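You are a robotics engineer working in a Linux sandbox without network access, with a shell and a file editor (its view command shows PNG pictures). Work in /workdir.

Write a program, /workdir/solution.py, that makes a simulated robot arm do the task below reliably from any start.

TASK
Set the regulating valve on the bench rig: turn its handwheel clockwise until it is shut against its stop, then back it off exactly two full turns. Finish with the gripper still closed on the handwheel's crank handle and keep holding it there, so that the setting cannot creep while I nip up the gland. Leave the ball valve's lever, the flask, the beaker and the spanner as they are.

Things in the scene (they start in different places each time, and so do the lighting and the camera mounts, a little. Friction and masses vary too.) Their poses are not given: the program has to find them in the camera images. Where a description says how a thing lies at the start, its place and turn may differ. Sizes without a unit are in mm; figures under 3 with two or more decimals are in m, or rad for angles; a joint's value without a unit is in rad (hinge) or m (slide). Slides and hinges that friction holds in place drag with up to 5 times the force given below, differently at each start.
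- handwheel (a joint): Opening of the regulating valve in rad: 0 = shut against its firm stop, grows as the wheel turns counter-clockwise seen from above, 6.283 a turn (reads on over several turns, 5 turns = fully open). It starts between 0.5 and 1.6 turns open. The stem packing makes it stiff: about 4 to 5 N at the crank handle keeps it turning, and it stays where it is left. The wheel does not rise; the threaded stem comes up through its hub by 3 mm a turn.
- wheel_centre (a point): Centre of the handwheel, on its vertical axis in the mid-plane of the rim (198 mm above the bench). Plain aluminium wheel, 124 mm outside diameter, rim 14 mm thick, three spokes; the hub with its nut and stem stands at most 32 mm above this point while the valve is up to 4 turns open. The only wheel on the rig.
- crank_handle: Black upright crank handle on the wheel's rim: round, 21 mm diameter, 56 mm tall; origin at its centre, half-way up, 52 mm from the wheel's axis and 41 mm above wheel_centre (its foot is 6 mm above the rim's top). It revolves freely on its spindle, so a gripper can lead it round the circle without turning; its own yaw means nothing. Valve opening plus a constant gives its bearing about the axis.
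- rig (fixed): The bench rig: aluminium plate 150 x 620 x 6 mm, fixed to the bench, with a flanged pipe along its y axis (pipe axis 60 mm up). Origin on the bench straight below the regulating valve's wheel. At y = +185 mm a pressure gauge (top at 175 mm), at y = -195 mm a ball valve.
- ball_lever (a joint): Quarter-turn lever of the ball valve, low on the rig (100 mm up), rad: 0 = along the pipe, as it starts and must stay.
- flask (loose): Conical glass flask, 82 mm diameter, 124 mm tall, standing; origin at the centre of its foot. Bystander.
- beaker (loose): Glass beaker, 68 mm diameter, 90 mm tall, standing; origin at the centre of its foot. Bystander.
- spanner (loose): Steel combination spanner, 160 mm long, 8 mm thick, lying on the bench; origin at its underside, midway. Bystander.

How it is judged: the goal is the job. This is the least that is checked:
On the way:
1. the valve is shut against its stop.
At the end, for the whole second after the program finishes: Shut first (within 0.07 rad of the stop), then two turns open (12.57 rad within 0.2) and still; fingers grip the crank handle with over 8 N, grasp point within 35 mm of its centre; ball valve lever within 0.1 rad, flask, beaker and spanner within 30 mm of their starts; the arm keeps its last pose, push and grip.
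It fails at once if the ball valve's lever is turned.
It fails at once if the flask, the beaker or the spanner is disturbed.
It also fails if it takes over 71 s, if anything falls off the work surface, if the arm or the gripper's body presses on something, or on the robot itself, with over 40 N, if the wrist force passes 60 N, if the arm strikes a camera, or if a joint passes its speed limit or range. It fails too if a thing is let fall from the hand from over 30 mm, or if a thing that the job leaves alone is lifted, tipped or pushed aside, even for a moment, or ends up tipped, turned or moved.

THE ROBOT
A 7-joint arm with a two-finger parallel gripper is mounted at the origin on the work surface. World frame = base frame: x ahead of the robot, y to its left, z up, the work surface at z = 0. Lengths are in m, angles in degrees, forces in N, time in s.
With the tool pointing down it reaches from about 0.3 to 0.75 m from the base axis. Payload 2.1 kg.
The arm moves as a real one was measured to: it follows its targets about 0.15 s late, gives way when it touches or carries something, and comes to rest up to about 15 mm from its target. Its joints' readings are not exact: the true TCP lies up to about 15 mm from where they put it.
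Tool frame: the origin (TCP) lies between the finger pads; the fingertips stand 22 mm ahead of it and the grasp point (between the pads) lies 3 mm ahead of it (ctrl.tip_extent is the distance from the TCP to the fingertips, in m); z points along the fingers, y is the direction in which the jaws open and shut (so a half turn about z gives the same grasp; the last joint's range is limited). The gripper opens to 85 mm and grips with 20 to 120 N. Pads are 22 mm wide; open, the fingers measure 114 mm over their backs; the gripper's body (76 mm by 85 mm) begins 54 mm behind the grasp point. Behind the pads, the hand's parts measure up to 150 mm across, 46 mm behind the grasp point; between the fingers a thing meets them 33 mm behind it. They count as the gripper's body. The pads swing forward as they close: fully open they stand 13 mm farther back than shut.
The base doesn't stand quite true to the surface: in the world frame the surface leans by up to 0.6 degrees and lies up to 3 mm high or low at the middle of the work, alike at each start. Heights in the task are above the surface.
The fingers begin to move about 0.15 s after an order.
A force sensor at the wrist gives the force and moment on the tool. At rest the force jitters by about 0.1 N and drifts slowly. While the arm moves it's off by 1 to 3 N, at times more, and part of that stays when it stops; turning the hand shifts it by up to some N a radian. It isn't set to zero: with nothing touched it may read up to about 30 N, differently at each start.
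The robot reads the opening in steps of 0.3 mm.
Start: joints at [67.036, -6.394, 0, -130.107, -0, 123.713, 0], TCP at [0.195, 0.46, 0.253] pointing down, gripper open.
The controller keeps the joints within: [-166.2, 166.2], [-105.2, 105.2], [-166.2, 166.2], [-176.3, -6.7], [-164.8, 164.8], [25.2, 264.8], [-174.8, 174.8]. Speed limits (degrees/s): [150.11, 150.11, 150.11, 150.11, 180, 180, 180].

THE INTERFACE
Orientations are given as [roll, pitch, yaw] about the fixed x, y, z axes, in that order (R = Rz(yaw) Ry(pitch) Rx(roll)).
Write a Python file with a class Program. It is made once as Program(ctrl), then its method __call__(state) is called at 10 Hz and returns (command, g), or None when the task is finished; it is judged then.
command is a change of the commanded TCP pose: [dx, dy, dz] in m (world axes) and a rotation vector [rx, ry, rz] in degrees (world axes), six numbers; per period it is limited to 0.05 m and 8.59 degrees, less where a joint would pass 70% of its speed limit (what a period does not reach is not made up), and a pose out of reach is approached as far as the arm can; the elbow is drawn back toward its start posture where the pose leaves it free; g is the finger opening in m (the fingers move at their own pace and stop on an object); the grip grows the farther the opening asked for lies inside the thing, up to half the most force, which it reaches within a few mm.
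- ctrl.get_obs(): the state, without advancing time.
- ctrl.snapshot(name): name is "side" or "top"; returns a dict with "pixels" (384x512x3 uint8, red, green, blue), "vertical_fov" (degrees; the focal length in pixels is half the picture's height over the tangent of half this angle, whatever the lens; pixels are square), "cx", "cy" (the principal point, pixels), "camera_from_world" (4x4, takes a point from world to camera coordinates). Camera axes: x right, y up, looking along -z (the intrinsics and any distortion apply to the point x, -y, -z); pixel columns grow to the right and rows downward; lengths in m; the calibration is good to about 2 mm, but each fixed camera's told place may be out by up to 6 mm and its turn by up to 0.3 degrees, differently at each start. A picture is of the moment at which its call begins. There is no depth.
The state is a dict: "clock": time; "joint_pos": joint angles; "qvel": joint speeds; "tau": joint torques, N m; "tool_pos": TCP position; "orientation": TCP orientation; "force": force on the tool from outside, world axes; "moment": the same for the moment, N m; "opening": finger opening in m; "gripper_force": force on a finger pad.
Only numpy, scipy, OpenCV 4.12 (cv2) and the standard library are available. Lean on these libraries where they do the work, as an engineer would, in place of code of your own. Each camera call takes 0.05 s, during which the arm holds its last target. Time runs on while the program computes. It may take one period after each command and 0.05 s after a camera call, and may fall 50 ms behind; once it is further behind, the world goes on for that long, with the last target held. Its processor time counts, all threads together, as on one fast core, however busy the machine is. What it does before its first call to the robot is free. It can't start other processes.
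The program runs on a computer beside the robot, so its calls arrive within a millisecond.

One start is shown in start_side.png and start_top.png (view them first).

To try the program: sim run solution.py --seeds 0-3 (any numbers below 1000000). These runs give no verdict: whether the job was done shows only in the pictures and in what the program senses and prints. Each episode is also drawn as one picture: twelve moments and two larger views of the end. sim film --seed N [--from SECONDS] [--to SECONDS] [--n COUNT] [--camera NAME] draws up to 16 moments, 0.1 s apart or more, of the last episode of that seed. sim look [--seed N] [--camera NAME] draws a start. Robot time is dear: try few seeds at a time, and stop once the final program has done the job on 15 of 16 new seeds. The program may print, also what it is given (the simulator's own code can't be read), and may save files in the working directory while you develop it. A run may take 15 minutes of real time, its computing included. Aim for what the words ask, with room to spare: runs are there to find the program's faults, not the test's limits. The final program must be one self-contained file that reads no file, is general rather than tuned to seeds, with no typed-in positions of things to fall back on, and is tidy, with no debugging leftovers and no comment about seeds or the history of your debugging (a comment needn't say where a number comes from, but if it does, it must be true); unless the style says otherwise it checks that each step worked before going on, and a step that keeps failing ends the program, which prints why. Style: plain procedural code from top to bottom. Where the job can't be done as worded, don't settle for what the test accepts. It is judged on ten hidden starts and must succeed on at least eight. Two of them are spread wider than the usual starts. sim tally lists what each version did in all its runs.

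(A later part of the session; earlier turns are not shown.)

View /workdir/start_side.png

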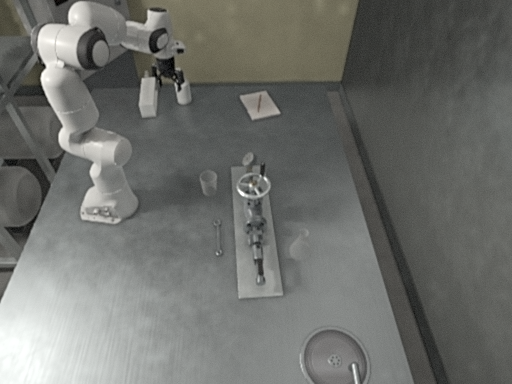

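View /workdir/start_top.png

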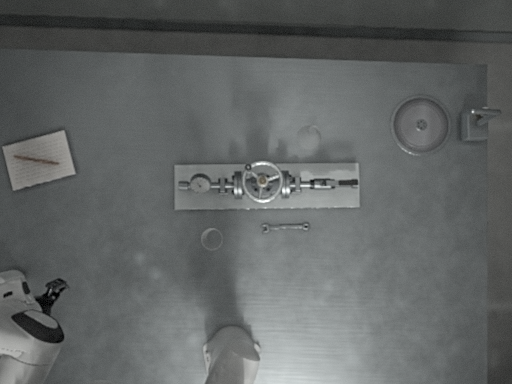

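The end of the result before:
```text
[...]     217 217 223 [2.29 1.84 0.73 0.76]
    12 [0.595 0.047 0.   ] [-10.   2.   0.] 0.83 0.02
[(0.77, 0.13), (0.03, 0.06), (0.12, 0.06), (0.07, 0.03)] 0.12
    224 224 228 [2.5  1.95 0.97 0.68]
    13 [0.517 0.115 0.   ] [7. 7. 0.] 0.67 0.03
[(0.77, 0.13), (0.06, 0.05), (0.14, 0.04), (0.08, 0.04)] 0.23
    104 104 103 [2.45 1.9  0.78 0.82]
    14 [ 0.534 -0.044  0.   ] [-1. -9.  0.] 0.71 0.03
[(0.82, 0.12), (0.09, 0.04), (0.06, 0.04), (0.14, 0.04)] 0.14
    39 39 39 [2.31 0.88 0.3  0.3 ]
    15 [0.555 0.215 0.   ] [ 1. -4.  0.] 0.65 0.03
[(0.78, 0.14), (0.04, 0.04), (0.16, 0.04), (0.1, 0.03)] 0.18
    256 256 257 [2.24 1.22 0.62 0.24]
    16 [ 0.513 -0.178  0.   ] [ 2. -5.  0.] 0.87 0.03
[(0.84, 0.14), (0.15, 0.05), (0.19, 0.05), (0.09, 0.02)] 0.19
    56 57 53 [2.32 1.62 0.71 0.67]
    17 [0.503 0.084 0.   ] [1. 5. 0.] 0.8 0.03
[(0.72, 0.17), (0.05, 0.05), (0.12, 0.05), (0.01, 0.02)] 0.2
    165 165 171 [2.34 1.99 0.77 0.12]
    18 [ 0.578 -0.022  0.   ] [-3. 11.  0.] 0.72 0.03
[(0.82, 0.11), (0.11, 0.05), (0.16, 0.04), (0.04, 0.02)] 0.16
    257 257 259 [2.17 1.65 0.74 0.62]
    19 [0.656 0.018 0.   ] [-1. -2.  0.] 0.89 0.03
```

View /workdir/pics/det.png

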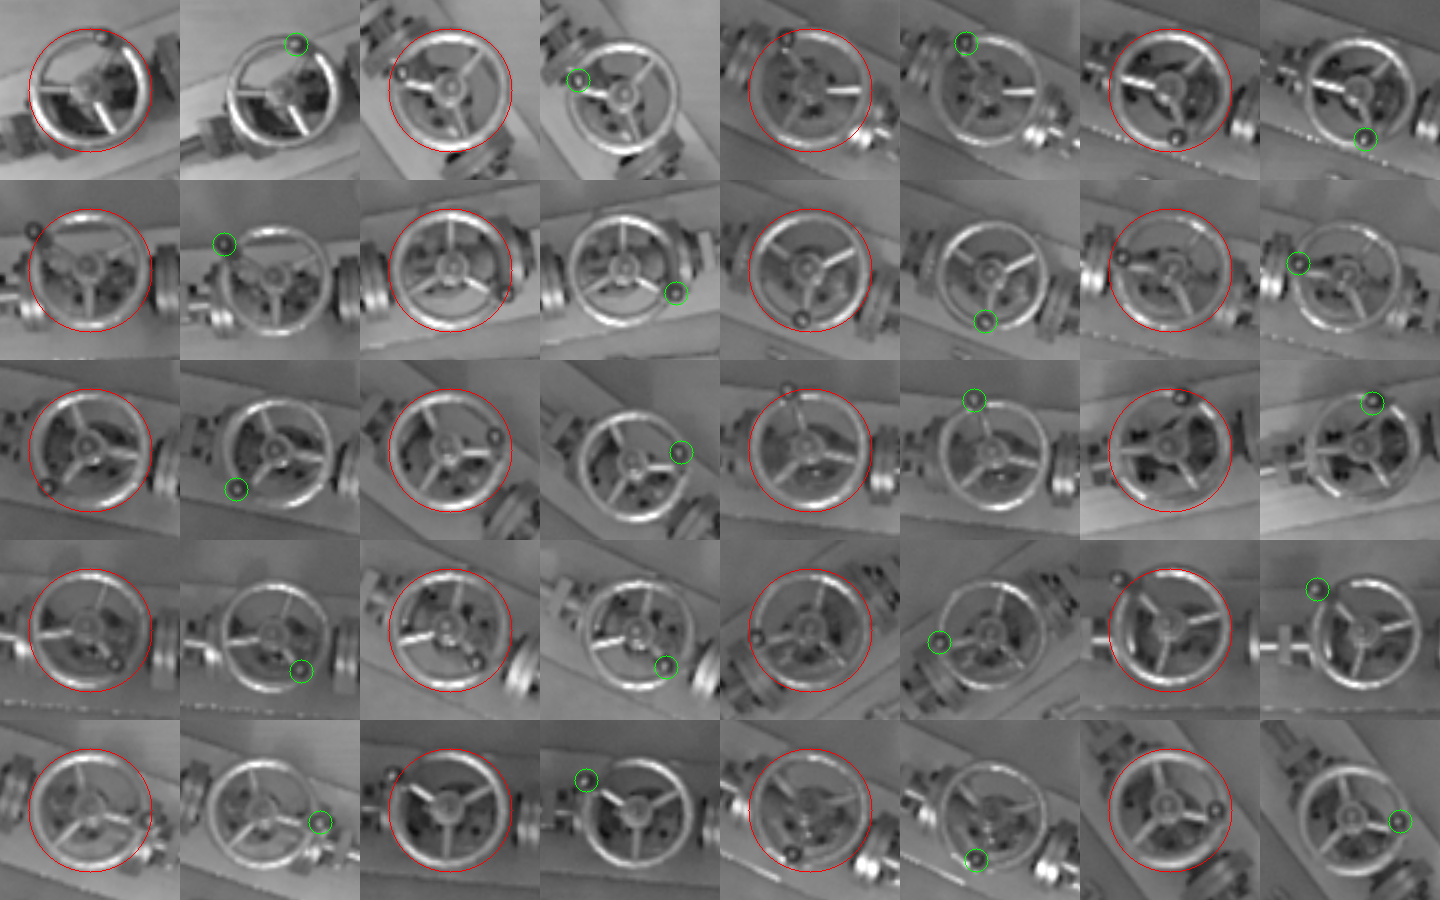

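```bash
cd /workdir; (cat vis.py; cat <<'E'

from types import SimpleNamespace
from scipy.spatial.transform import Rotation
import pickle,time
LOG=[]
def tick(arm, move=(0,0,0), turn=(0,0,0)):
    arm.target = arm.target + move
    s = yield np.r_[move, turn], arm.grip
    arm.s=s; arm.pos=np.array(s['tool_pos']); arm.force=np.array(s['force'])-arm.bias
    LOG.append(dict(s,target=arm.target,f=arm.force,g=arm.grip,tag=arm.tag))
def wait(arm,n):
    for _ in range(n): yield from tick(arm)
def glide(arm,goal,T,yaw=None):
    n=int(T*10);u=np.linspace(0,1,n+1);w=np.diff(u*u*(3-2*u))
    d=goal-arm.target; dy=0 if yaw is None else yaw-arm.yaw
    arm.yaw+=dy
    for k in w: yield from tick(arm,d*k,(0,0,dy*k))
def tare(arm):
    F=[]
    for _ in range(3):
        yield from tick(arm);F.append(arm.s['force'])
    arm.bias=np.mean(F,0)
def job(ctrl):
    top,side=photograph(ctrl,'top'),photograph(ctrl,'side')
    a,s=find_wheel(top); b,s2=best_rim(side,a,.02,.001)
    th,l=find_crank(top,a,side,b)
    s=ctrl.get_obs()
    arm=SimpleNamespace(target=np.array([.195,.46,.253]),yaw=s['orientation'][2],grip=0.085,bias=np.array(s['force']),tag='go')
    h=a+CRANK_R*unit(th); print(a,th,h)
    yaw=(np.degrees(th)+90+90)%180-90
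    yield from glide(arm,arm.target+[0,0,.08],.8)
    yield from glide(arm,h+[0,0,.32],2.5,yaw)
    arm.tag='rest'
    yield from wait(arm,10)
    yield from tare(arm)
    arm.tag='steps'
    for d in ([.004,0,0],[.004,0,0],[-.004,0,0],[-.004,0,0],[0,.004,0],[0,-.004,0]):
        yield from tick(arm,np.array(d)); yield from wait(arm,5)
    arm.tag='down'
    yield from glide(arm,arm.target+h+[0,0,.253]-arm.pos,1.5)
    yield from wait(arm,5)
    yield from tare(arm)
    arm.tag='close'
    for g in np.arange(.06,.012,-.002):
        arm.grip=g
        yield from tick(arm)
    yield from wait(arm,5)
    arm.tag='radial'
    for sg in(1,-1,-1,1):
        for _ in range(8): yield from tick(arm,sg*.001*unit(th))
        yield from wait(arm,4)
    arm.tag='tang'
    for i in range(40):
        yield from tick(arm,CRANK_R*(unit(th+.04*(i+1))-unit(th+.04*i)))
        if np.linalg.norm(arm.force)>35: break
    yield from wait(arm,10)
    pickle.dump((LOG,a,th),open('log.pk','wb'))
class Program:
    def __init__(s,ctrl): s.g=job(ctrl); s.st=False
    def __call__(s,state):
        try:
            if not s.st: s.st=True; return next(s.g)
            return s.g.send(state)
        except StopIteration: return None
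E
) > e1.py; sim run e1.py --seeds 2
cat > show.py <<'E'
import pickle,numpy as np,sys
np.set_printoptions(suppress=True,linewidth=200,precision=1,floatmode='fixed',sign=' ')
L,a,th=pickle.load(open('log.pk','rb'))
r=np.array([np.cos(th),np.sin(th),0]);B=np.array([r,np.cross([0,0,1],r),[0,0,1]])
for s in L[30:]:
    print('%.1f %-6s'%(s['clock'],s['tag']),B@(s['target']-a)*1e3,B@(s['tool_pos']-a)*1e3,B@s['f'],(B@s['moment']*10),'%.1f %.1f %.1f'%(s['g']*1e3,s['opening']*1e3,s['gripper_force']),s['orientation'])
E
python3 show.py
```

```text
seed 2: ran (24.8 s)
  peaks (forces smoothed over 0.04 s; joint_speed as a share of its limit): {'wrist_N': 7.56, 'joint_speed': 0.25}
  printed:
    [ 0.459 -0.096  0.   ] 0.47123889803846897 [ 0.50533234 -0.07239249  0.        ]
seed 2 drawn, picture: /workdir/pics/film_21_2.png
1 run
3.4 go     [  51.4   11.2  320.2] [  41.8   32.4  318.8] [-0.9 -0.1  0.4] [-0.3 -1.9  0.2] 85.0 85.1 0.0 [179.5  -0.6 -52.8]
3.5 go     [  51.8    2.9  320.1] [  43.5   17.0  318.1] [-0.8  0.2  0.3] [-0.4 -2.1  0.2] 85.0 85.1 0.0 [179.5  -0.7 -56.3]
3.6 go     [ 52.0  -0.0 320.0] [  45.2    6.0  317.3] [-1.0 -0.1  0.3] [-0.6 -2.0  0.2] 85.0 85.1 0.0 [179.5  -0.6 -58.9]
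3.7 rest   [ 52.0  -0.0 320.0] [ 46.6  -0.4 316.5] [-1.0 -0.6  0.2] [-0.7 -2.1  0.2] 85.0 85.1 0.0 [179.4  -0.6 -60.4]
3.8 rest   [ 52.0  -0.0 320.0] [ 47.9  -2.0 316.2] [-0.7  0.3  0.4] [-0.4 -2.1  0.3] 85.0 85.1 0.0 [179.5  -0.5 -61.1]
3.9 rest   [ 52.0  -0.0 320.0] [ 48.9  -1.0 316.4] [-0.8  0.7  0.3] [ 0.0 -2.2  0.2] 85.0 85.1 0.0 [179.5  -0.6 -61.3]
4.0 rest   [ 52.0  -0.0 320.0] [ 49.3  -0.5 316.7] [-0.6  0.7  0.2] [ 0.1 -2.2  0.2] 85.0 85.1 0.0 [179.5  -0.6 -61.4]
4.1 rest   [ 52.0  -0.0 320.0] [ 49.2  -0.6 316.9] [-0.8  0.2  0.1] [ 0.1 -2.0  0.2] 85.0 85.1 0.0 [179.5  -0.6 -61.5]
4.2 rest   [ 52.0  -0.0 320.0] [ 48.9  -0.9 317.2] [-1.1  0.5  0.2] [ 0.1 -1.9  0.2] 85.0 85.1 0.0 [179.5  -0.6 -61.6]
4.3 rest   [ 52.0  -0.0 320.0] [ 48.9  -0.9 317.4] [-0.7  0.3  0.1] [ 0.0 -2.0  0.2] 85.0 85.1 0.0 [179.5  -0.6 -61.6]
4.4 rest   [ 52.0  -0.0 320.0] [ 49.0  -0.8 317.6] [-0.7  0.5  0.1] [ 0.1 -2.0  0.2] 85.0 85.1 0.0 [179.6  -0.7 -61.7]
4.5 rest   [ 52.0  -0.0 320.0] [ 49.0  -0.8 317.8] [-0.5  0.7  0.3] [ 0.1 -1.9  0.2] 85.0 85.1 0.0 [179.6  -0.7 -61.7]
4.6 rest   [ 52.0  -0.0 320.0] [ 49.0  -0.8 317.8] [-0.6  0.5  0.3] [ 0.0 -2.0  0.2] 85.0 85.1 0.0 [179.6  -0.7 -61.8]
4.7 rest   [ 52.0  -0.0 320.0] [ 49.0  -0.8 317.8] [-0.7  0.4  0.4] [ 0.0 -2.0  0.1] 85.0 85.1 0.0 [179.5  -0.7 -61.9]
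4.8 rest   [ 52.0  -0.0 320.0] [ 49.0  -0.8 317.7] [-0.5  0.5  0.2] [ 0.1 -1.9  0.2] 85.0 85.1 0.0 [179.5  -0.7 -61.9]
4.9 rest   [ 52.0  -0.0 320.0] [ 49.0  -0.8 317.7] [-0.6  0.4  0.1] [ 0.1 -2.0  0.3] 85.0 85.1 0.0 [179.5  -0.7 -62.0]
5.0 steps  [ 55.6  -1.8 320.0] [ 49.0  -0.7 317.7] [ 0.0  0.0 -0.2] [ 0.0 -1.9  0.2] 85.0 85.1 0.0 [179.5  -0.7 -62.0]
5.1 steps  [ 55.6  -1.8 320.0] [ 49.5  -0.8 317.7] [-0.1 -0.3 -0.5] [ 0.1 -1.9  0.2] 85.0 85.1 0.0 [179.5  -0.7 -62.1]
5.2 steps  [ 55.6  -1.8 320.0] [ 50.8  -1.3 317.6] [-0.1  0.1 -0.4] [ 0.0 -2.2  0.3] 85.0 85.1 0.0 [179.5  -0.7 -62.1]
5.3 steps  [ 55.6  -1.8 320.0] [ 51.6  -1.7 317.2] [-0.2  0.2 -0.5] [ 0.0 -2.1  0.1] 85.0 85.1 0.0 [179.5  -0.7 -62.2]
5.4 steps  [ 55.6  -1.8 320.0] [ 51.8  -2.0 316.9] [-0.4  0.3 -0.1] [ 0.1 -2.1  0.2] 85.0 85.1 0.0 [179.4  -0.7 -62.2]
5.5 steps  [ 55.6  -1.8 320.0] [ 51.8  -2.0 317.0] [-0.6  0.2 -0.1] [-0.0 -1.9  0.1] 85.0 85.1 0.0 [179.4  -0.7 -62.3]
5.6 steps  [ 59.1  -3.6 320.0] [ 51.8  -2.1 317.1] [-0.4  0.4 -0.1] [ 0.0 -1.8  0.2] 85.0 85.1 0.0 [179.5  -0.7 -62.3]
5.7 steps  [ 59.1  -3.6 320.0] [ 52.8  -2.4 317.6] [-0.3  0.0  0.1] [ 0.1 -1.9  0.1] 85.0 85.1 0.0 [179.5  -0.8 -62.3]
5.8 steps  [ 59.1  -3.6 320.0] [ 54.4  -3.1 317.8] [-0.1 -0.0 -0.0] [-0.1 -2.1  0.1] 85.0 85.1 0.0 [179.6  -0.8 -62.4]
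5.9 steps  [ 59.1  -3.6 320.0] [ 55.3  -3.6 317.3] [-0.3 -0.0 -0.1] [ 0.0 -2.1  0.1] 85.0 85.1 0.0 [179.5  -0.8 -62.4]
6.0 steps  [ 59.1  -3.6 320.0] [ 55.5  -3.9 316.9] [-0.3  0.1 -0.3] [ 0.1 -2.1  0.1] 85.0 85.1 0.0 [179.5  -0.8 -62.4]
6.1 steps  [ 59.1  -3.6 320.0] [ 55.5  -4.0 316.9] [-0.3  0.3 -0.1] [ 0.0 -2.1  0.2] 85.0 85.1 0.0 [179.5  -0.8 -62.5]
6.2 steps  [ 55.6  -1.8 320.0] [ 55.5  -4.0 317.0] [ 0.0  0.2 -0.1] [ 0.1 -2.0  0.2] 85.0 85.1 0.0 [179.5  -0.8 -62.5]
6.3 steps  [ 55.6  -1.8 320.0] [ 55.4  -4.2 317.0] [ 0.0 -0.2 -0.3] [ 0.0 -2.1  0.2] 85.0 85.1 0.0 [179.4  -0.8 -62.5]
6.4 steps  [ 55.6  -1.8 320.0] [ 55.1  -4.6 317.1] [-0.5 -0.0 -0.3] [ 0.1 -1.9  0.1] 85.0 85.1 0.0 [179.4  -0.8 -62.6]
6.5 steps  [ 55.6  -1.8 320.0] [ 55.1  -4.6 317.1] [-0.4 -0.0 -0.3] [ 0.1 -2.1  0.2] 85.0 85.1 0.0 [179.4  -0.9 -62.6]
6.6 steps  [ 55.6  -1.8 320.0] [ 55.1  -4.6 317.2] [-0.5 -0.0 -0.3] [-0.0 -2.0  0.2] 85.0 85.1 0.0 [179.4  -0.9 -62.6]
6.7 steps  [ 55.6  -1.8 320.0] [ 55.2  -4.5 317.2] [-0.2  0.0 -0.3] [ 0.0 -2.0  0.3] 85.0 85.1 0.0 [179.4  -0.9 -62.6]
6.8 steps  [ 52.0  -0.0 320.0] [ 55.2  -4.5 317.2] [-0.0  0.0 -0.4] [ 0.2 -2.1  0.3] 85.0 85.1 0.0 [179.4  -0.9 -62.7]
6.9 steps  [ 52.0  -0.0 320.0] [ 55.0  -4.8 317.3] [-0.3  0.1 -0.1] [ 0.1 -2.1  0.2] 85.0 85.1 0.0 [179.4  -0.9 -62.7]
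7.0 steps  [ 52.0  -0.0 320.0] [ 54.8  -5.1 317.3] [-0.1  0.1 -0.2] [-0.0 -2.1  0.2] 85.0 85.1 0.0 [179.4  -0.9 -62.7]
7.1 steps  [ 52.0  -0.0 320.0] [ 54.7  -5.2 317.3] [-0.4  0.1 -0.1] [ 0.0 -2.0  0.1] 85.0 85.1 0.0 [179.4  -0.9 -62.8]
7.2 steps  [ 52.0  -0.0 320.0] [ 54.8  -5.1 317.3] [-0.3  0.0 -0.0] [-0.0 -2.0  0.2] 85.0 85.1 0.0 [179.4  -0.9 -62.8]
7.3 steps  [ 52.0  -0.0 320.0] [ 54.8  -5.0 317.4] [-0.3  0.2 -0.1] [ 0.1 -2.1  0.2] 85.0 85.1 0.0 [179.4  -0.9 -62.8]
7.4 steps  [  53.8    3.6  320.0] [ 54.8  -5.0 317.4] [-0.6  0.0 -0.1] [-0.2 -1.9  0.2] 85.0 85.1 0.0 [179.4  -0.9 -62.8]
7.5 steps  [  53.8    3.6  320.0] [ 55.8  -3.6 317.4] [-0.3 -0.2 -0.3] [-0.1 -2.0  0.2] 85.0 85.1 0.0 [179.4  -0.9 -62.7]
7.6 steps  [  53.8    3.6  320.0] [ 57.1  -1.5 317.3] [ 0.0  0.1  0.1] [ 0.3 -2.1  0.2] 85.0 85.1 0.0 [179.4  -0.9 -62.5]
7.7 steps  [  53.8    3.6  320.0] [ 57.5  -1.0 317.3] [-0.1  0.2 -0.5] [ 0.3 -2.1  0.2] 85.0 85.1 0.0 [179.4  -0.9 -62.4]
7.8 steps  [  53.8    3.6  320.0] [ 57.1  -1.5 317.3] [-0.4  0.1 -0.2] [ 0.1 -2.1  0.2] 85.0 85.1 0.0 [179.4  -0.9 -62.5]
7.9 steps  [  53.8    3.6  320.0] [ 56.8  -1.9 317.3] [-0.6 -0.0 -0.4] [ 0.1 -2.0  0.2] 85.0 85.1 0.0 [179.4  -0.9 -62.5]
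8.0 steps  [ 52.0  -0.0 320.0] [ 56.8  -1.9 317.3] [-0.1  0.0 -0.3] [ 0.2 -2.2  0.2] 85.0 85.1 0.0 [179.4  -0.9 -62.6]
8.1 steps  [ 52.0  -0.0 320.0] [ 56.1  -3.0 317.3] [ 0.2 -0.1  0.6] [ 0.3 -2.2  0.3] 85.0 85.1 0.0 [179.4  -0.9 -62.7]
8.2 steps  [ 52.0  -0.0 320.0] [ 54.7  -4.9 317.3] [-0.3 -0.3 -0.1] [-0.2 -2.0  0.2] 85.0 85.1 0.0 [179.4  -0.9 -63.0]
8.3 steps  [ 52.0  -0.0 320.0] [ 54.2  -5.6 317.3] [-0.3  0.1 -0.2] [-0.1 -2.0  0.3] 85.0 85.1 0.0 [179.4  -0.9 -63.0]
8.4 steps  [ 52.0  -0.0 320.0] [ 54.5  -5.1 317.3] [ 0.0  0.1 -0.3] [ 0.1 -2.1  0.2] 85.0 85.1 0.0 [179.4  -0.9 -63.0]
8.5 steps  [ 52.0  -0.0 320.0] [ 54.8  -4.7 317.3] [ 0.0 -0.1 -0.3] [ 0.2 -2.1  0.2] 85.0 85.1 0.0 [179.4  -0.9 -62.9]
8.6 down   [  52.0    0.1  319.2] [ 54.8  -4.7 317.4] [-0.0 -0.1 -0.3] [ 0.1 -2.1  0.2] 85.0 85.1 0.0 [179.4  -0.9 -62.9]
8.7 down   [  51.9    0.2  316.9] [ 54.6  -4.8 317.2] [-0.1 -0.2 -0.1] [-0.1 -2.1  0.1] 85.0 85.1 0.0 [179.4  -0.9 -63.0]
8.8 down   [  51.7    0.5  313.3] [ 53.9  -4.4 316.1] [-0.0 -0.4  0.3] [ 0.0 -2.1  0.2] 85.0 85.1 0.0 [179.3  -0.8 -63.0]
8.9 down   [  51.5    0.8  308.7] [ 52.5  -3.2 313.6] [ 0.2  0.0  0.1] [-0.1 -2.1  0.3] 85.0 85.1 0.0 [179.0  -0.7 -63.0]
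9.0 down   [  51.3    1.2  303.3] [ 50.4  -1.5 310.0] [-0.7  0.3  0.2] [-0.1 -2.2  0.2] 85.0 85.1 0.0 [178.7  -0.4 -63.0]
9.1 down   [  51.0    1.7  297.3] [  48.6    0.0  305.6] [-0.4 -0.1  0.2] [-0.1 -2.1  0.1] 85.0 85.1 0.0 [178.4  -0.2 -63.0]
9.2 down   [  50.7    2.1  291.0] [  47.8    0.9  300.3] [ 0.3  0.1 -0.7] [ 0.0 -2.2  0.1] 85.0 85.1 0.0 [178.4  -0.2 -62.9]
9.3 down   [  50.5    2.6  284.6] [  47.4    1.5  293.9] [-0.0 -0.3  0.0] [-0.1 -2.2  0.2] 85.0 85.1 0.0 [178.3  -0.1 -62.9]
9.4 down   [  50.2    3.1  278.3] [  47.1    1.9  287.1] [ 0.0  0.2  0.3] [-0.1 -2.3  0.2] 85.0 85.1 0.0 [178.3  -0.1 -62.9]
9.5 down   [  49.9    3.5  272.3] [  46.9    2.3  280.4] [-0.4 -0.5 -0.6] [-0.1 -2.3  0.2] 85.0 85.1 0.0 [178.3  -0.1 -62.9]
9.6 down   [  49.7    3.9  266.9] [  46.7    2.8  274.1] [-0.2 -0.8 -0.5] [ 0.0 -2.3  0.2] 85.0 85.1 0.0 [178.3  -0.1 -62.9]
9.7 down   [  49.5    4.2  262.3] [  46.5    3.2  268.5] [ 0.1 -0.7  0.0] [-0.1 -2.3  0.3] 85.0 85.1 0.0 [178.3  -0.1 -62.8]
9.8 down   [  49.3    4.5  258.8] [  46.3    3.6  263.5] [-0.3 -0.4 -0.4] [-0.0 -2.3  0.2] 85.0 85.1 0.0 [178.3  -0.1 -62.8]
9.9 down   [  49.2    4.7  256.5] [  46.1    3.9  259.5] [-0.3 -0.2 -0.3] [-0.1 -2.3  0.2] 85.0 85.1 0.0 [178.4  -0.1 -62.8]
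10.0 down   [  49.2    4.7  255.7] [  46.0    4.1  256.6] [-0.4  0.2  0.2] [-0.1 -2.2  0.3] 85.0 85.1 0.0 [178.4  -0.1 -62.8]
10.1 down   [  49.2    4.7  255.7] [  46.0    4.1  255.2] [-0.1 -0.1 -0.5] [-0.1 -2.2  0.2] 85.0 85.1 0.0 [178.4  -0.1 -62.8]
10.2 down   [  49.2    4.7  255.7] [  46.1    4.1  255.0] [-0.3 -0.1 -0.1] [-0.1 -2.2  0.3] 85.0 85.1 0.0 [178.4  -0.2 -62.8]
10.3 down   [  49.2    4.7  255.7] [  46.2    4.0  255.0] [-0.1 -0.2 -0.3] [-0.1 -2.3  0.2] 85.0 85.1 0.0 [178.5  -0.2 -62.8]
10.4 down   [  49.2    4.7  255.7] [  46.2    4.0  255.0] [-0.2  0.0 -0.3] [-0.1 -2.3  0.2] 85.0 85.1 0.0 [178.5  -0.2 -62.8]
10.5 down   [  49.2    4.7  255.7] [  46.2    4.0  255.0] [-0.2 -0.0 -0.2] [-0.0 -2.2  0.3] 85.0 85.1 0.0 [178.5  -0.2 -62.8]
10.6 down   [  49.2    4.7  255.7] [  46.2    4.0  255.0] [-0.3 -0.0 -0.2] [-0.0 -2.2  0.2] 85.0 85.1 0.0 [178.5  -0.2 -62.8]
10.7 down   [  49.2    4.7  255.7] [  46.2    4.0  255.0] [ 0.0 -0.1 -0.3] [-0.1 -2.3  0.2] 85.0 85.1 0.0 [178.5  -0.2 -62.8]
10.8 down   [  49.2    4.7  255.7] [  46.2    4.0  255.0] [-0.2 -0.1 -0.1] [-0.1 -2.3  0.2] 85.0 85.1 0.0 [178.5  -0.2 -62.8]
10.9 close  [  49.2    4.7  255.7] [  46.2    4.0  255.0] [ 0.0 -0.0 -0.0] [-0.2 -2.1  0.3] 60.0 85.1 0.0 [178.5  -0.2 -62.8]
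11.0 close  [  49.2    4.7  255.7] [  46.2    4.0  255.0] [ 0.0 -0.0 -0.1] [-0.2 -2.3  0.2] 58.0 79.3 0.0 [178.5  -0.2 -62.8]
11.1 close  [  49.2    4.7  255.7] [  46.2    4.0  255.0] [-0.0  0.0 -0.1] [-0.0 -2.3  0.2] 56.0 65.8 0.0 [178.5  -0.2 -62.8]
11.2 close  [  49.2    4.7  255.7] [  46.2    4.0  255.0] [ 0.1  0.1  0.1] [-0.0 -2.3  0.1] 54.0 56.3 0.0 [178.5  -0.2 -62.9]
11.3 close  [  49.2    4.7  255.7] [  46.2    4.0  255.0] [-0.0 -0.0  0.0] [-0.1 -2.3  0.3] 52.0 54.2 0.0 [178.5  -0.2 -62.9]
11.4 close  [  49.2    4.7  255.7] [  46.2    4.0  255.0] [ 0.1 -0.2 -0.0] [-0.1 -2.3  0.2] 50.0 52.2 0.0 [178.5  -0.2 -62.9]
11.5 close  [  49.2    4.7  255.7] [  46.2    4.0  255.0] [-0.2 -0.2  0.1] [-0.1 -2.2  0.3] 48.0 50.2 0.0 [178.5  -0.2 -62.9]
11.6 close  [  49.2    4.7  255.7] [  46.2    4.0  255.0] [-0.1 -0.1 -0.0] [-0.0 -2.1  0.3] 46.0 48.1 0.0 [178.5  -0.2 -62.9]
11.7 close  [  49.2    4.7  255.7] [  46.2    4.0  255.0] [-0.0 -0.1 -0.0] [-0.1 -2.3  0.2] 44.0 46.1 0.0 [178.5  -0.2 -62.9]
11.8 close  [  49.2    4.7  255.7] [  46.2    4.0  255.0] [-0.1  0.1 -0.0] [-0.1 -2.2  0.2] 42.0 44.1 0.0 [178.5  -0.2 -62.9]
11.9 close  [  49.2    4.7  255.7] [  46.2    4.0  255.0] [-0.1 -0.1  0.1] [-0.0 -2.2  0.2] 40.0 42.0 0.0 [178.5  -0.2 -62.9]
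12.0 close  [  49.2    4.7  255.7] [  46.2    4.0  255.0] [ 0.1 -0.2  0.0] [-0.1 -2.3  0.3] 38.0 40.0 0.0 [178.5  -0.2 -62.9]
12.1 close  [  49.2    4.7  255.7] [  46.2    4.0  255.0] [ 0.1 -0.2 -0.0] [-0.1 -2.3  0.2] 36.0 38.0 0.0 [178.5  -0.2 -62.9]
12.2 close  [  49.2    4.7  255.7] [  46.2    4.0  255.0] [-0.0 -0.0  0.0] [-0.2 -2.2  0.2] 34.0 35.9 0.0 [178.5  -0.2 -62.9]
12.3 close  [  49.2    4.7  255.7] [  46.2    4.0  255.0] [ 0.0 -0.0  0.0] [-0.0 -2.3  0.3] 32.0 34.2 0.0 [178.5  -0.2 -62.9]
12.4 close  [  49.2    4.7  255.7] [  46.2    4.0  255.0] [ 0.0 -0.2  0.1] [-0.1 -2.1  0.2] 30.0 32.2 0.0 [178.5  -0.2 -62.9]
12.5 close  [  49.2    4.7  255.7] [  46.2    4.0  255.0] [-0.1 -0.2 -0.1] [-0.0 -2.2  0.2] 28.0 30.2 0.0 [178.5  -0.2 -62.9]
12.6 close  [  49.2    4.7  255.7] [  46.2    4.0  255.0] [-0.1 -0.2 -0.1] [-0.1 -2.3  0.2] 26.0 28.1 0.0 [178.5  -0.2 -62.9]
12.7 close  [  49.2    4.7  255.7] [  46.2    4.0  255.0] [-0.0 -0.3  0.2] [-0.1 -2.2  0.2] 24.0 26.1 0.0 [178.5  -0.2 -62.9]
12.8 close  [  49.2    4.7  255.7] [  46.2    4.0  255.0] [-0.4  0.0  0.3] [-0.1 -0.7  0.2] 22.0 24.1 0.3 [178.5  -0.2 -62.9]
12.9 close  [  49.2    4.7  255.7] [  45.6    3.5  255.0] [-5.3  1.1  4.7] [ 1.2 11.2 -0.1] 20.0 22.0 2.5 [178.5  -0.2 -63.0]
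13.0 close  [  49.2    4.7  255.7] [  45.0    2.7  255.1] [-3.7  1.0  2.1] [ 2.3  4.9 -0.0] 18.0 20.3 21.2 [178.5  -0.2 -63.1]
13.1 close  [  49.2    4.7  255.7] [  45.0    2.7  255.2] [-3.7  0.9  2.0] [ 1.7  4.2  0.1] 16.0 19.7 59.1 [178.5  -0.2 -63.1]
13.2 close  [  49.2    4.7  255.7] [  45.0    2.7  255.2] [-3.6  0.7  2.7] [ 1.5  4.4  0.1] 14.0 19.7 59.1 [178.5  -0.2 -63.1]
13.3 close  [  49.2    4.7  255.7] [  45.0    2.7  255.2] [-3.8  0.8  2.9] [ 1.5  4.5  0.1] 14.0 19.7 59.1 [178.5  -0.2 -63.1]
13.4 close  [  49.2    4.7  255.7] [  45.0    2.7  255.2] [-3.7  0.6  2.9] [ 1.4  4.5  0.0] 14.0 19.7 59.1 [178.5  -0.2 -63.1]
13.5 close  [  49.2    4.7  255.7] [  45.0    2.7  255.2] [-3.7  0.7  2.7] [ 1.5  4.4  0.1] 14.0 19.7 59.1 [178.5  -0.2 -63.1]
13.6 close  [  49.2    4.7  255.7] [  45.0    2.7  255.2] [-3.8  0.7  2.7] [ 1.5  4.4 -0.0] 14.0 19.7 59.1 [178.5  -0.2 -63.1]
13.7 close  [  49.2    4.7  255.7] [  45.0    2.7  255.2] [-3.8  0.7  2.6] [ 1.5  4.4  0.1] 14.0 19.7 59.1 [178.5  -0.2 -63.1]
13.8 radial [  50.2    4.7  255.7] [  45.0    2.7  255.2] [-3.8  0.6  2.6] [ 1.3  4.3 -0.0] 14.0 19.7 59.1 [178.5  -0.2 -63.1]
13.9 radial [  51.2    4.7  255.7] [  45.0    2.7  255.2] [-3.9  0.2  2.5] [ 0.3  5.2 -0.0] 14.0 19.7 59.1 [178.5  -0.2 -63.1]
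14.0 radial [  52.2    4.7  255.7] [  45.0    2.8  255.2] [-4.3 -0.2  2.5] [-0.7  5.8  0.0] 14.0 19.7 59.1 [178.5  -0.2 -63.1]
14.1 radial [  53.2    4.7  255.7] [  45.1    2.8  255.2] [-4.4 -0.6  2.5] [-1.6  6.4  0.1] 14.0 19.7 59.1 [178.5  -0.2 -63.1]
14.2 radial [  54.2    4.7  255.7] [  45.1    2.8  255.2] [-4.8 -0.9  2.4] [-2.7  7.1  0.1] 14.0 19.7 59.1 [178.5  -0.2 -63.1]
14.3 radial [  55.2    4.7  255.7] [  45.1    2.8  255.2] [-4.8 -1.2  2.4] [-3.5  7.7 -0.0] 14.0 19.7 59.1 [178.5  -0.2 -63.1]
14.4 radial [  56.2    4.7  255.7] [  45.1    2.8  255.2] [-5.2 -1.7  2.3] [-4.6  8.5 -0.0] 14.0 19.7 59.1 [178.5  -0.2 -63.1]
14.5 radial [  57.2    4.7  255.7] [  45.1    2.9  255.2] [-5.6 -2.0  2.3] [-5.6  9.2  0.0] 14.0 19.7 59.1 [178.5  -0.2 -63.1]
14.6 radial [  57.2    4.7  255.7] [  45.1    2.9  255.2] [-5.7 -2.2  2.3] [-6.1  9.9  0.2] 14.0 19.7 59.1 [178.5  -0.2 -63.1]
14.7 radial [  57.2    4.7  255.7] [  45.1    2.9  255.2] [-5.7 -2.1  2.4] [-6.0  9.8  0.2] 14.0 19.7 59.1 [178.5  -0.2 -63.1]
14.8 radial [  57.2    4.7  255.7] [  45.1    2.9  255.2] [-5.8 -2.1  2.3] [-5.9  9.8  0.1] 14.0 19.7 59.1 [178.5  -0.2 -63.1]
14.9 radial [  57.2    4.7  255.7] [  45.1    2.9  255.2] [-5.7 -2.1  2.4] [-6.0  9.8  0.1] 14.0 19.7 59.1 [178.5  -0.2 -63.1]
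15.0 radial [  56.2    4.7  255.7] [  45.1    2.9  255.2] [-5.6 -2.0  2.4] [-5.8  9.7  0.1] 14.0 19.7 59.1 [178.5  -0.2 -63.1]
15.1 radial [  55.2    4.7  255.7] [  45.1    2.8  255.2] [-5.5 -1.5  2.4] [-4.9  9.0  0.1] 14.0 19.7 59.1 [178.5  -0.2 -63.1]
15.2 radial [  54.2    4.7  255.7] [  45.1    2.8  255.2] [-5.1 -1.3  2.3] [-3.9  8.3  0.2] 14.0 19.7 59.1 [178.5  -0.2 -63.1]
15.3 radial [  53.2    4.7  255.7] [  45.1    2.8  255.2] [-4.9 -0.9  2.3] [-3.0  7.7  0.2] 14.0 19.7 59.1 [178.5  -0.2 -63.1]
15.4 radial [  52.2    4.7  255.7] [  45.1    2.8  255.2] [-4.7 -0.5  2.5] [-2.0  7.0  0.2] 14.0 19.7 59.1 [178.5  -0.2 -63.1]
15.5 radial [  51.2    4.7  255.7] [  45.1    2.8  255.2] [-4.4 -0.1  2.5] [-1.0  6.4  0.1] 14.0 19.7 59.1 [178.5  -0.2 -63.1]
15.6 radial [  50.2    4.7  255.7] [  45.0    2.7  255.2] [-4.3  0.2  2.4] [-0.1  5.5  0.1] 14.0 19.7 59.1 [178.5  -0.2 -63.1]
15.7 radial [  49.2    4.7  255.7] [  45.0    2.7  255.2] [-3.8  0.5  2.6] [ 0.8  5.0 -0.0] 14.0 19.7 59.1 [178.5  -0.2 -63.1]
15.8 radial [  49.2    4.7  255.7] [  45.0    2.7  255.2] [-3.6  0.9  2.6] [ 1.9  4.4  0.1] 14.0 19.7 59.1 [178.5  -0.2 -63.1]
15.9 radial [  49.2    4.7  255.7] [  45.0    2.7  255.2] [-3.6  0.9  2.5] [ 1.6  4.4  0.1] 14.0 19.7 59.1 [178.5  -0.2 -63.1]
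16.0 radial [  49.2    4.7  255.7] [  45.0    2.7  255.2] [-3.8  1.0  2.4] [ 1.7  4.3  0.1] 14.0 19.7 59.1 [178.5  -0.2 -63.1]
16.1 radial [  49.2    4.7  255.7] [  45.0    2.7  255.2] [-3.7  0.9  2.6] [ 1.7  4.4  0.0] 14.0 19.7 59.1 [178.5  -0.2 -63.1]
16.2 radial [  48.2    4.7  255.7] [  45.0    2.7  255.2] [-3.7  1.1  2.6] [ 1.8  4.4  0.0] 14.0 19.7 59.1 [178.5  -0.2 -63.1]
16.3 radial [  47.2    4.7  255.7] [  45.0    2.7  255.2] [-3.3  1.3  2.8] [ 2.8  3.4  0.1] 14.0 19.7 59.1 [178.5  -0.2 -63.1]
16.4 radial [  46.2    4.7  255.7] [  45.0    2.7  255.2] [-2.9  1.5  3.0] [ 3.3  2.7 -0.0] 14.0 19.7 59.1 [178.5  -0.2 -63.1]
16.5 radial [  45.2    4.7  255.7] [  44.9    2.7  255.1] [-2.5  1.5  3.3] [ 3.8  1.8  0.1] 14.0 19.7 59.1 [178.5  -0.2 -63.1]
16.6 radial [  44.2    4.7  255.7] [  44.9    2.7  255.1] [-1.5  1.4  2.9] [ 2.8 -1.1 -0.0] 14.0 19.7 59.0 [178.5  -0.1 -63.2]
16.7 radial [  43.2    4.7  255.7] [  44.8    2.7  255.1] [-0.5  1.2  2.5] [ 2.1 -3.7  0.1] 14.0 19.7 59.0 [178.5  -0.1 -63.2]
16.8 radial [  42.2    4.7  255.7] [  44.8    2.7  255.1] [ 0.3  0.9  2.2] [ 1.7 -5.8  0.1] 14.0 19.7 59.0 [178.6  -0.1 -63.3]
16.9 radial [  41.2    4.7  255.7] [  44.8    2.7  255.1] [ 0.8  0.9  2.3] [ 1.7 -7.1  0.3] 14.0 19.7 59.0 [178.6  -0.1 -63.3]
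17.0 radial [  41.2    4.7  255.7] [  44.7    2.7  255.1] [ 1.6  0.7  1.8] [ 1.8 -8.4  0.3] 14.0 19.7 58.9 [178.7  -0.1 -63.3]
17.1 radial [  41.2    4.7  255.7] [  44.7    2.7  255.1] [ 1.8  0.9  1.8] [ 1.6 -8.5  0.3] 14.0 19.7 58.8 [178.7  -0.1 -63.3]
17.2 radial [  41.2    4.7  255.7] [  44.7    2.7  255.1] [ 1.7  0.8  1.8] [ 1.6 -8.4  0.2] 14.0 19.7 58.8 [178.8  -0.1 -63.3]
17.3 radial [  41.2    4.7  255.7] [  44.7    2.7  255.1] [ 1.6  0.9  1.8] [ 1.6 -8.3  0.4] 14.0 19.7 58.8 [178.8  -0.1 -63.3]
17.4 radial [  42.2    4.7  255.7] [  44.7    2.7  255.1] [ 1.5  0.9  1.7] [ 1.4 -8.1  0.2] 14.0 19.7 58.8 [178.8  -0.1 -63.3]
17.5 radial [  43.2    4.7  255.7] [  44.8    2.7  255.1] [ 1.2  0.5  1.7] [ 0.8 -6.8  0.2] 14.0 19.7 58.8 [178.8  -0.1 -63.3]
17.6 radial [  44.2    4.7  255.7] [  44.8    2.7  255.1] [ 0.7  0.2  1.8] [ 0.0 -5.9  0.2] 14.0 19.7 58.8 [178.8  -0.1 -63.3]
17.7 radial [  45.2    4.7  255.7] [  44.8    2.8  255.1] [ 0.3 -0.0  1.5] [-0.5 -4.8  0.2] 14.0 19.7 58.8 [178.8  -0.1 -63.3]
17.8 radial [  46.2    4.7  255.7] [  44.8    2.8  255.2] [-0.2 -0.4  1.7] [-1.3 -3.5  0.2] 14.0 19.7 58.8 [178.8  -0.1 -63.3]
17.9 radial [  47.2    4.7  255.7] [  44.9    2.8  255.2] [-0.7 -0.4  1.7] [-2.0 -2.4  0.1] 14.0 19.7 58.7 [178.8  -0.2 -63.3]
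18.0 radial [  48.2    4.7  255.7] [  44.9    2.8  255.2] [-1.0 -0.8  1.6] [-2.6 -1.3  0.2] 14.0 19.7 58.7 [178.8  -0.2 -63.3]
18.1 radial [  49.2    4.7  255.7] [  44.9    2.8  255.2] [-1.4 -1.0  1.6] [-3.3 -0.1  0.1] 14.0 19.7 58.7 [178.8  -0.2 -63.3]
18.2 radial [  49.2    4.7  255.7] [  44.9    2.8  255.2] [-1.8 -1.2  1.7] [-3.9  0.7  0.2] 14.0 19.7 58.7 [178.8  -0.2 -63.3]
18.3 radial [  49.2    4.7  255.7] [  44.9    2.8  255.2] [-1.7 -1.1  1.7] [-3.7  0.6  0.1] 14.0 19.7 58.7 [178.8  -0.2 -63.3]
18.4 radial [  49.2    4.7  255.7] [  44.9    2.8  255.2] [-1.6 -1.2  1.6] [-3.8  0.6  0.0] 14.0 19.7 58.7 [178.8  -0.2 -63.3]
18.5 radial [  49.2    4.7  255.7] [  44.9    2.8  255.2] [-1.7 -1.0  1.6] [-3.7  0.6  0.2] 14.0 19.7 58.7 [178.8  -0.2 -63.3]
18.6 tang   [  49.1    6.8  255.7] [  44.9    2.8  255.2] [-1.8 -1.3  1.5] [-4.2  0.9  0.1] 14.0 19.7 58.7 [178.8  -0.2 -63.3]
18.7 tang   [  49.0    8.9  255.7] [  45.0    2.9  255.2] [-2.7 -2.7  1.6] [-7.3  3.1  0.2] 14.0 19.7 58.7 [178.8  -0.2 -63.3]
18.8 tang   [  48.8   11.0  255.7] [  45.0    3.0  255.2] [-3.4 -3.7  1.6] [-10.2   5.1   0.2] 14.0 19.7 58.8 [178.8  -0.2 -63.3]
18.9 tang   [  48.5   13.0  255.7] [  45.1    3.1  255.1] [-4.2 -4.3  2.1] [-12.0   7.2   0.3] 14.0 19.7 58.8 [178.8  -0.2 -63.3]
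19.0 tang   [  48.1   15.1  255.7] [  45.1    3.4  255.1] [-4.9 -4.5  2.8] [-12.4   9.0   0.1] 14.0 19.7 59.0 [178.7  -0.2 -63.2]
19.1 tang   [  47.7   17.1  255.7] [  45.0    4.5  255.1] [-4.8 -4.8  2.9] [-12.9   8.6   0.2] 14.0 19.7 59.0 [178.7  -0.2 -63.1]
19.2 tang   [  47.2   19.1  255.7] [  44.9    6.4  255.1] [-4.6 -4.9  2.7] [-13.0   7.2   0.3] 14.0 19.7 59.0 [178.7  -0.2 -63.0]
19.3 tang   [  46.5   21.1  255.7] [  44.6    8.4  255.1] [-3.5 -5.1  2.4] [-13.4   5.3   0.4] 14.0 19.7 58.9 [178.7  -0.2 -62.8]
19.4 tang   [  45.9   23.1  255.7] [  44.3   10.3  255.1] [-3.1 -5.0  1.9] [-13.4   3.3   0.5] 14.0 19.7 58.9 [178.6  -0.2 -62.6]
19.5 tang   [  45.1   25.0  255.7] [  44.0   12.1  255.0] [-2.3 -5.2  1.6] [-13.5   2.2   0.3] 14.0 19.7 58.9 [178.6  -0.2 -62.5]
19.6 tang   [  44.2   26.9  255.7] [  43.6   13.7  255.0] [-2.4 -5.2  1.7] [-13.3   0.9   0.6] 14.0 19.7 58.9 [178.6  -0.2 -62.4]
19.7 tang   [  43.3   28.8  255.7] [  43.2   15.3  255.0] [-1.9 -5.2  1.5] [-13.3  -0.1   0.4] 14.0 19.7 58.9 [178.7  -0.2 -62.2]
19.8 tang   [  42.3   30.6  255.7] [  42.7   16.9  255.0] [-1.2 -5.1  1.7] [-12.9  -1.1   0.5] 14.0 19.7 58.9 [178.7  -0.3 -62.1]
19.9 tang   [  41.2   32.4  255.7] [  42.2   18.6  255.0] [-1.0 -4.6  1.3] [-12.7  -2.2   0.5] 14.0 19.7 58.8 [178.7  -0.3 -62.0]
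20.0 tang   [  40.1   34.1  255.7] [  41.6   20.2  254.9] [-0.5 -5.1  1.2] [-12.2  -3.3   0.4] 14.0 19.7 58.8 [178.7  -0.3 -61.8]
20.1 tang   [  38.9   35.8  255.7] [  41.0   21.8  254.9] [ 0.2 -4.7  1.0] [-11.6  -4.5   0.4] 14.0 19.7 58.7 [178.8  -0.4 -61.7]
20.2 tang   [  37.6   37.4  255.7] [  40.2   23.4  254.9] [ 0.9 -4.3  1.1] [-11.2  -5.6   0.4] 14.0 19.7 58.7 [178.8  -0.4 -61.7]
20.3 tang   [  36.3   39.0  255.7] [  39.4   25.1  254.9] [ 1.0 -4.6  1.0] [-10.8  -6.4   0.5] 14.0 19.7 58.7 [178.8  -0.4 -61.6]
20.4 tang   [  34.9   40.6  255.7] [  38.6   26.9  254.9] [ 1.7 -4.5  0.9] [-10.6  -7.2   0.6] 14.0 19.7 58.7 [178.8  -0.5 -61.6]
20.5 tang   [  33.4   42.0  255.7] [  37.6   28.6  254.8] [ 1.8 -3.9  0.8] [-10.1  -7.7   0.5] 14.0 19.7 58.7 [178.8  -0.5 -61.6]
20.6 tang   [  31.9   43.5  255.7] [  36.5   30.3  254.8] [ 2.3 -3.9  0.8] [-9.7 -8.5  0.5] 14.0 19.7 58.7 [178.9  -0.5 -61.6]
20.7 tang   [  30.3   44.8  255.7] [  35.4   32.0  254.8] [ 2.8 -3.6  0.5] [-9.3 -8.9  0.5] 14.0 19.7 58.7 [178.9  -0.4 -61.6]
20.8 tang   [  28.7   46.1  255.7] [  34.2   33.6  254.8] [ 2.6 -3.6  0.8] [-8.9 -9.7  0.6] 14.0 19.7 58.6 [178.9  -0.4 -61.5]
20.9 tang   [  27.0   47.3  255.7] [  32.9   35.2  254.8] [ 2.3 -3.8  0.8] [ -8.6 -10.2   0.5] 14.0 19.7 58.6 [179.0  -0.4 -61.5]
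21.0 tang   [  25.3   48.5  255.7] [  31.6   36.8  254.7] [ 3.2 -3.3  0.8] [ -7.8 -10.6   0.6] 14.0 19.7 58.6 [179.0  -0.4 -61.5]
21.1 tang   [  23.5   49.6  255.7] [  30.2   38.3  254.7] [ 3.6 -2.9  0.6] [ -7.4 -11.3   0.5] 14.0 19.7 58.6 [179.0  -0.4 -61.5]
21.2 tang   [  21.7   50.6  255.7] [  28.7   39.7  254.7] [ 3.1 -2.6  0.5] [ -6.9 -11.8   0.6] 14.0 19.7 58.5 [179.0  -0.3 -61.5]
21.3 tang   [  19.8   51.5  255.7] [  27.2   41.1  254.7] [ 3.8 -2.1  0.3] [ -6.4 -12.2   0.5] 14.0 19.7 58.5 [179.0  -0.3 -61.5]
21.4 tang   [  18.0   52.4  255.7] [  25.6   42.5  254.7] [ 3.8 -2.5  0.1] [ -5.8 -12.7   0.5] 14.0 19.7 58.5 [179.0  -0.3 -61.5]
21.5 tang   [  16.0   53.2  255.7] [  23.9   43.8  254.7] [ 4.4 -2.2  0.4] [ -5.2 -12.9   0.6] 14.0 19.7 58.5 [179.1  -0.3 -61.5]
21.6 tang   [  14.1   53.9  255.7] [  22.2   45.0  254.6] [ 3.9 -1.9  0.4] [ -4.6 -13.3   0.5] 14.0 19.7 58.5 [179.1  -0.3 -61.5]
21.7 tang   [  12.1   54.6  255.7] [  20.5   46.1  254.6] [ 4.0 -1.9  0.8] [ -4.3 -13.5   0.5] 14.0 19.7 58.5 [179.1  -0.2 -61.5]
21.8 tang   [  10.1   55.1  255.7] [  18.7   47.2  254.6] [ 4.0 -2.4  0.0] [ -5.1 -12.9   0.6] 14.0 19.7 58.5 [179.1  -0.2 -61.5]
21.9 tang   [   8.1   55.6  255.7] [  17.0   48.3  254.6] [ 3.4 -3.6  0.6] [ -7.6 -11.8   0.5] 14.0 19.7 58.6 [179.1  -0.2 -61.5]
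22.0 tang   [   6.0   56.0  255.7] [  15.2   49.2  254.6] [ 4.0 -3.0  0.2] [ -6.2 -12.4   0.4] 14.0 19.7 58.6 [179.1  -0.2 -61.6]
22.1 tang   [   4.0   56.3  255.7] [  13.4   50.0  254.6] [ 4.0 -2.3  0.5] [ -5.3 -12.9   0.5] 14.0 19.7 58.6 [179.1  -0.2 -61.6]
22.2 tang   [   1.9   56.5  255.7] [  11.5   50.7  254.5] [ 4.1 -1.6  0.6] [ -4.6 -13.4   0.5] 14.0 19.7 58.5 [179.1  -0.2 -61.7]
22.3 tang   [ -0.2  56.7 255.7] [   9.6   51.4  254.5] [ 4.4 -1.5  0.3] [ -3.7 -13.5   0.5] 14.0 19.7 58.5 [179.1  -0.2 -61.7]
22.4 tang   [ -2.3  56.7 255.7] [   7.7   52.0  254.5] [ 4.2 -1.5  0.6] [ -2.8 -13.8   0.6] 14.0 19.7 58.5 [179.1  -0.2 -61.8]
22.5 tang   [ -4.3  56.7 255.7] [   5.8   52.5  254.5] [ 4.2 -1.0  0.0] [ -2.2 -14.1   0.4] 14.0 19.7 58.5 [179.1  -0.2 -61.9]
22.6 tang   [ -4.3  56.7 255.7] [   3.9   53.0  254.5] [ 4.1 -1.3 -0.0] [ -1.7 -13.9   0.5] 14.0 19.7 58.5 [179.1  -0.2 -62.0]
22.7 tang   [ -4.3  56.7 255.7] [   2.5   53.3  254.5] [ 4.2 -1.0  0.2] [ -2.6 -13.2   0.4] 14.0 19.7 58.5 [179.1  -0.2 -62.0]
22.8 tang   [ -4.3  56.7 255.7] [   1.9   53.4  254.5] [ 3.9 -1.3  0.0] [ -3.1 -13.2   0.5] 14.0 19.7 58.5 [179.1  -0.2 -62.1]
22.9 tang   [ -4.3  56.7 255.7] [   1.8   53.5  254.5] [ 4.1 -1.1  0.2] [ -3.0 -13.0   0.4] 14.0 19.7 58.5 [179.1  -0.2 -62.1]
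23.0 tang   [ -4.3  56.7 255.7] [   1.8   53.5  254.5] [ 4.1 -1.2  0.3] [ -3.1 -13.1   0.4] 14.0 19.7 58.5 [179.1  -0.2 -62.1]
23.1 tang   [ -4.3  56.7 255.7] [   1.8   53.5  254.5] [ 4.3 -1.1  0.1] [ -3.1 -13.0   0.4] 14.0 19.7 58.5 [179.1  -0.2 -62.1]
23.2 tang   [ -4.3  56.7 255.7] [   1.8   53.5  254.5] [ 4.2 -1.1  0.2] [ -3.2 -12.9   0.4] 14.0 19.7 58.5 [179.1  -0.2 -62.1]
23.3 tang   [ -4.3  56.7 255.7] [   1.8   53.5  254.5] [ 4.2 -1.2  0.2] [ -3.2 -13.0   0.4] 14.0 19.7 58.5 [179.1  -0.2 -62.1]
23.4 tang   [ -4.3  56.7 255.7] [   1.8   53.5  254.5] [ 4.3 -1.1  0.2] [ -3.1 -13.0   0.4] 14.0 19.7 58.5 [179.1  -0.2 -62.1]
23.5 tang   [ -4.3  56.7 255.7] [   1.8   53.5  254.5] [ 4.0 -1.1  0.3] [ -3.1 -13.0   0.4] 14.0 19.7 58.5 [179.1  -0.2 -62.1]
```

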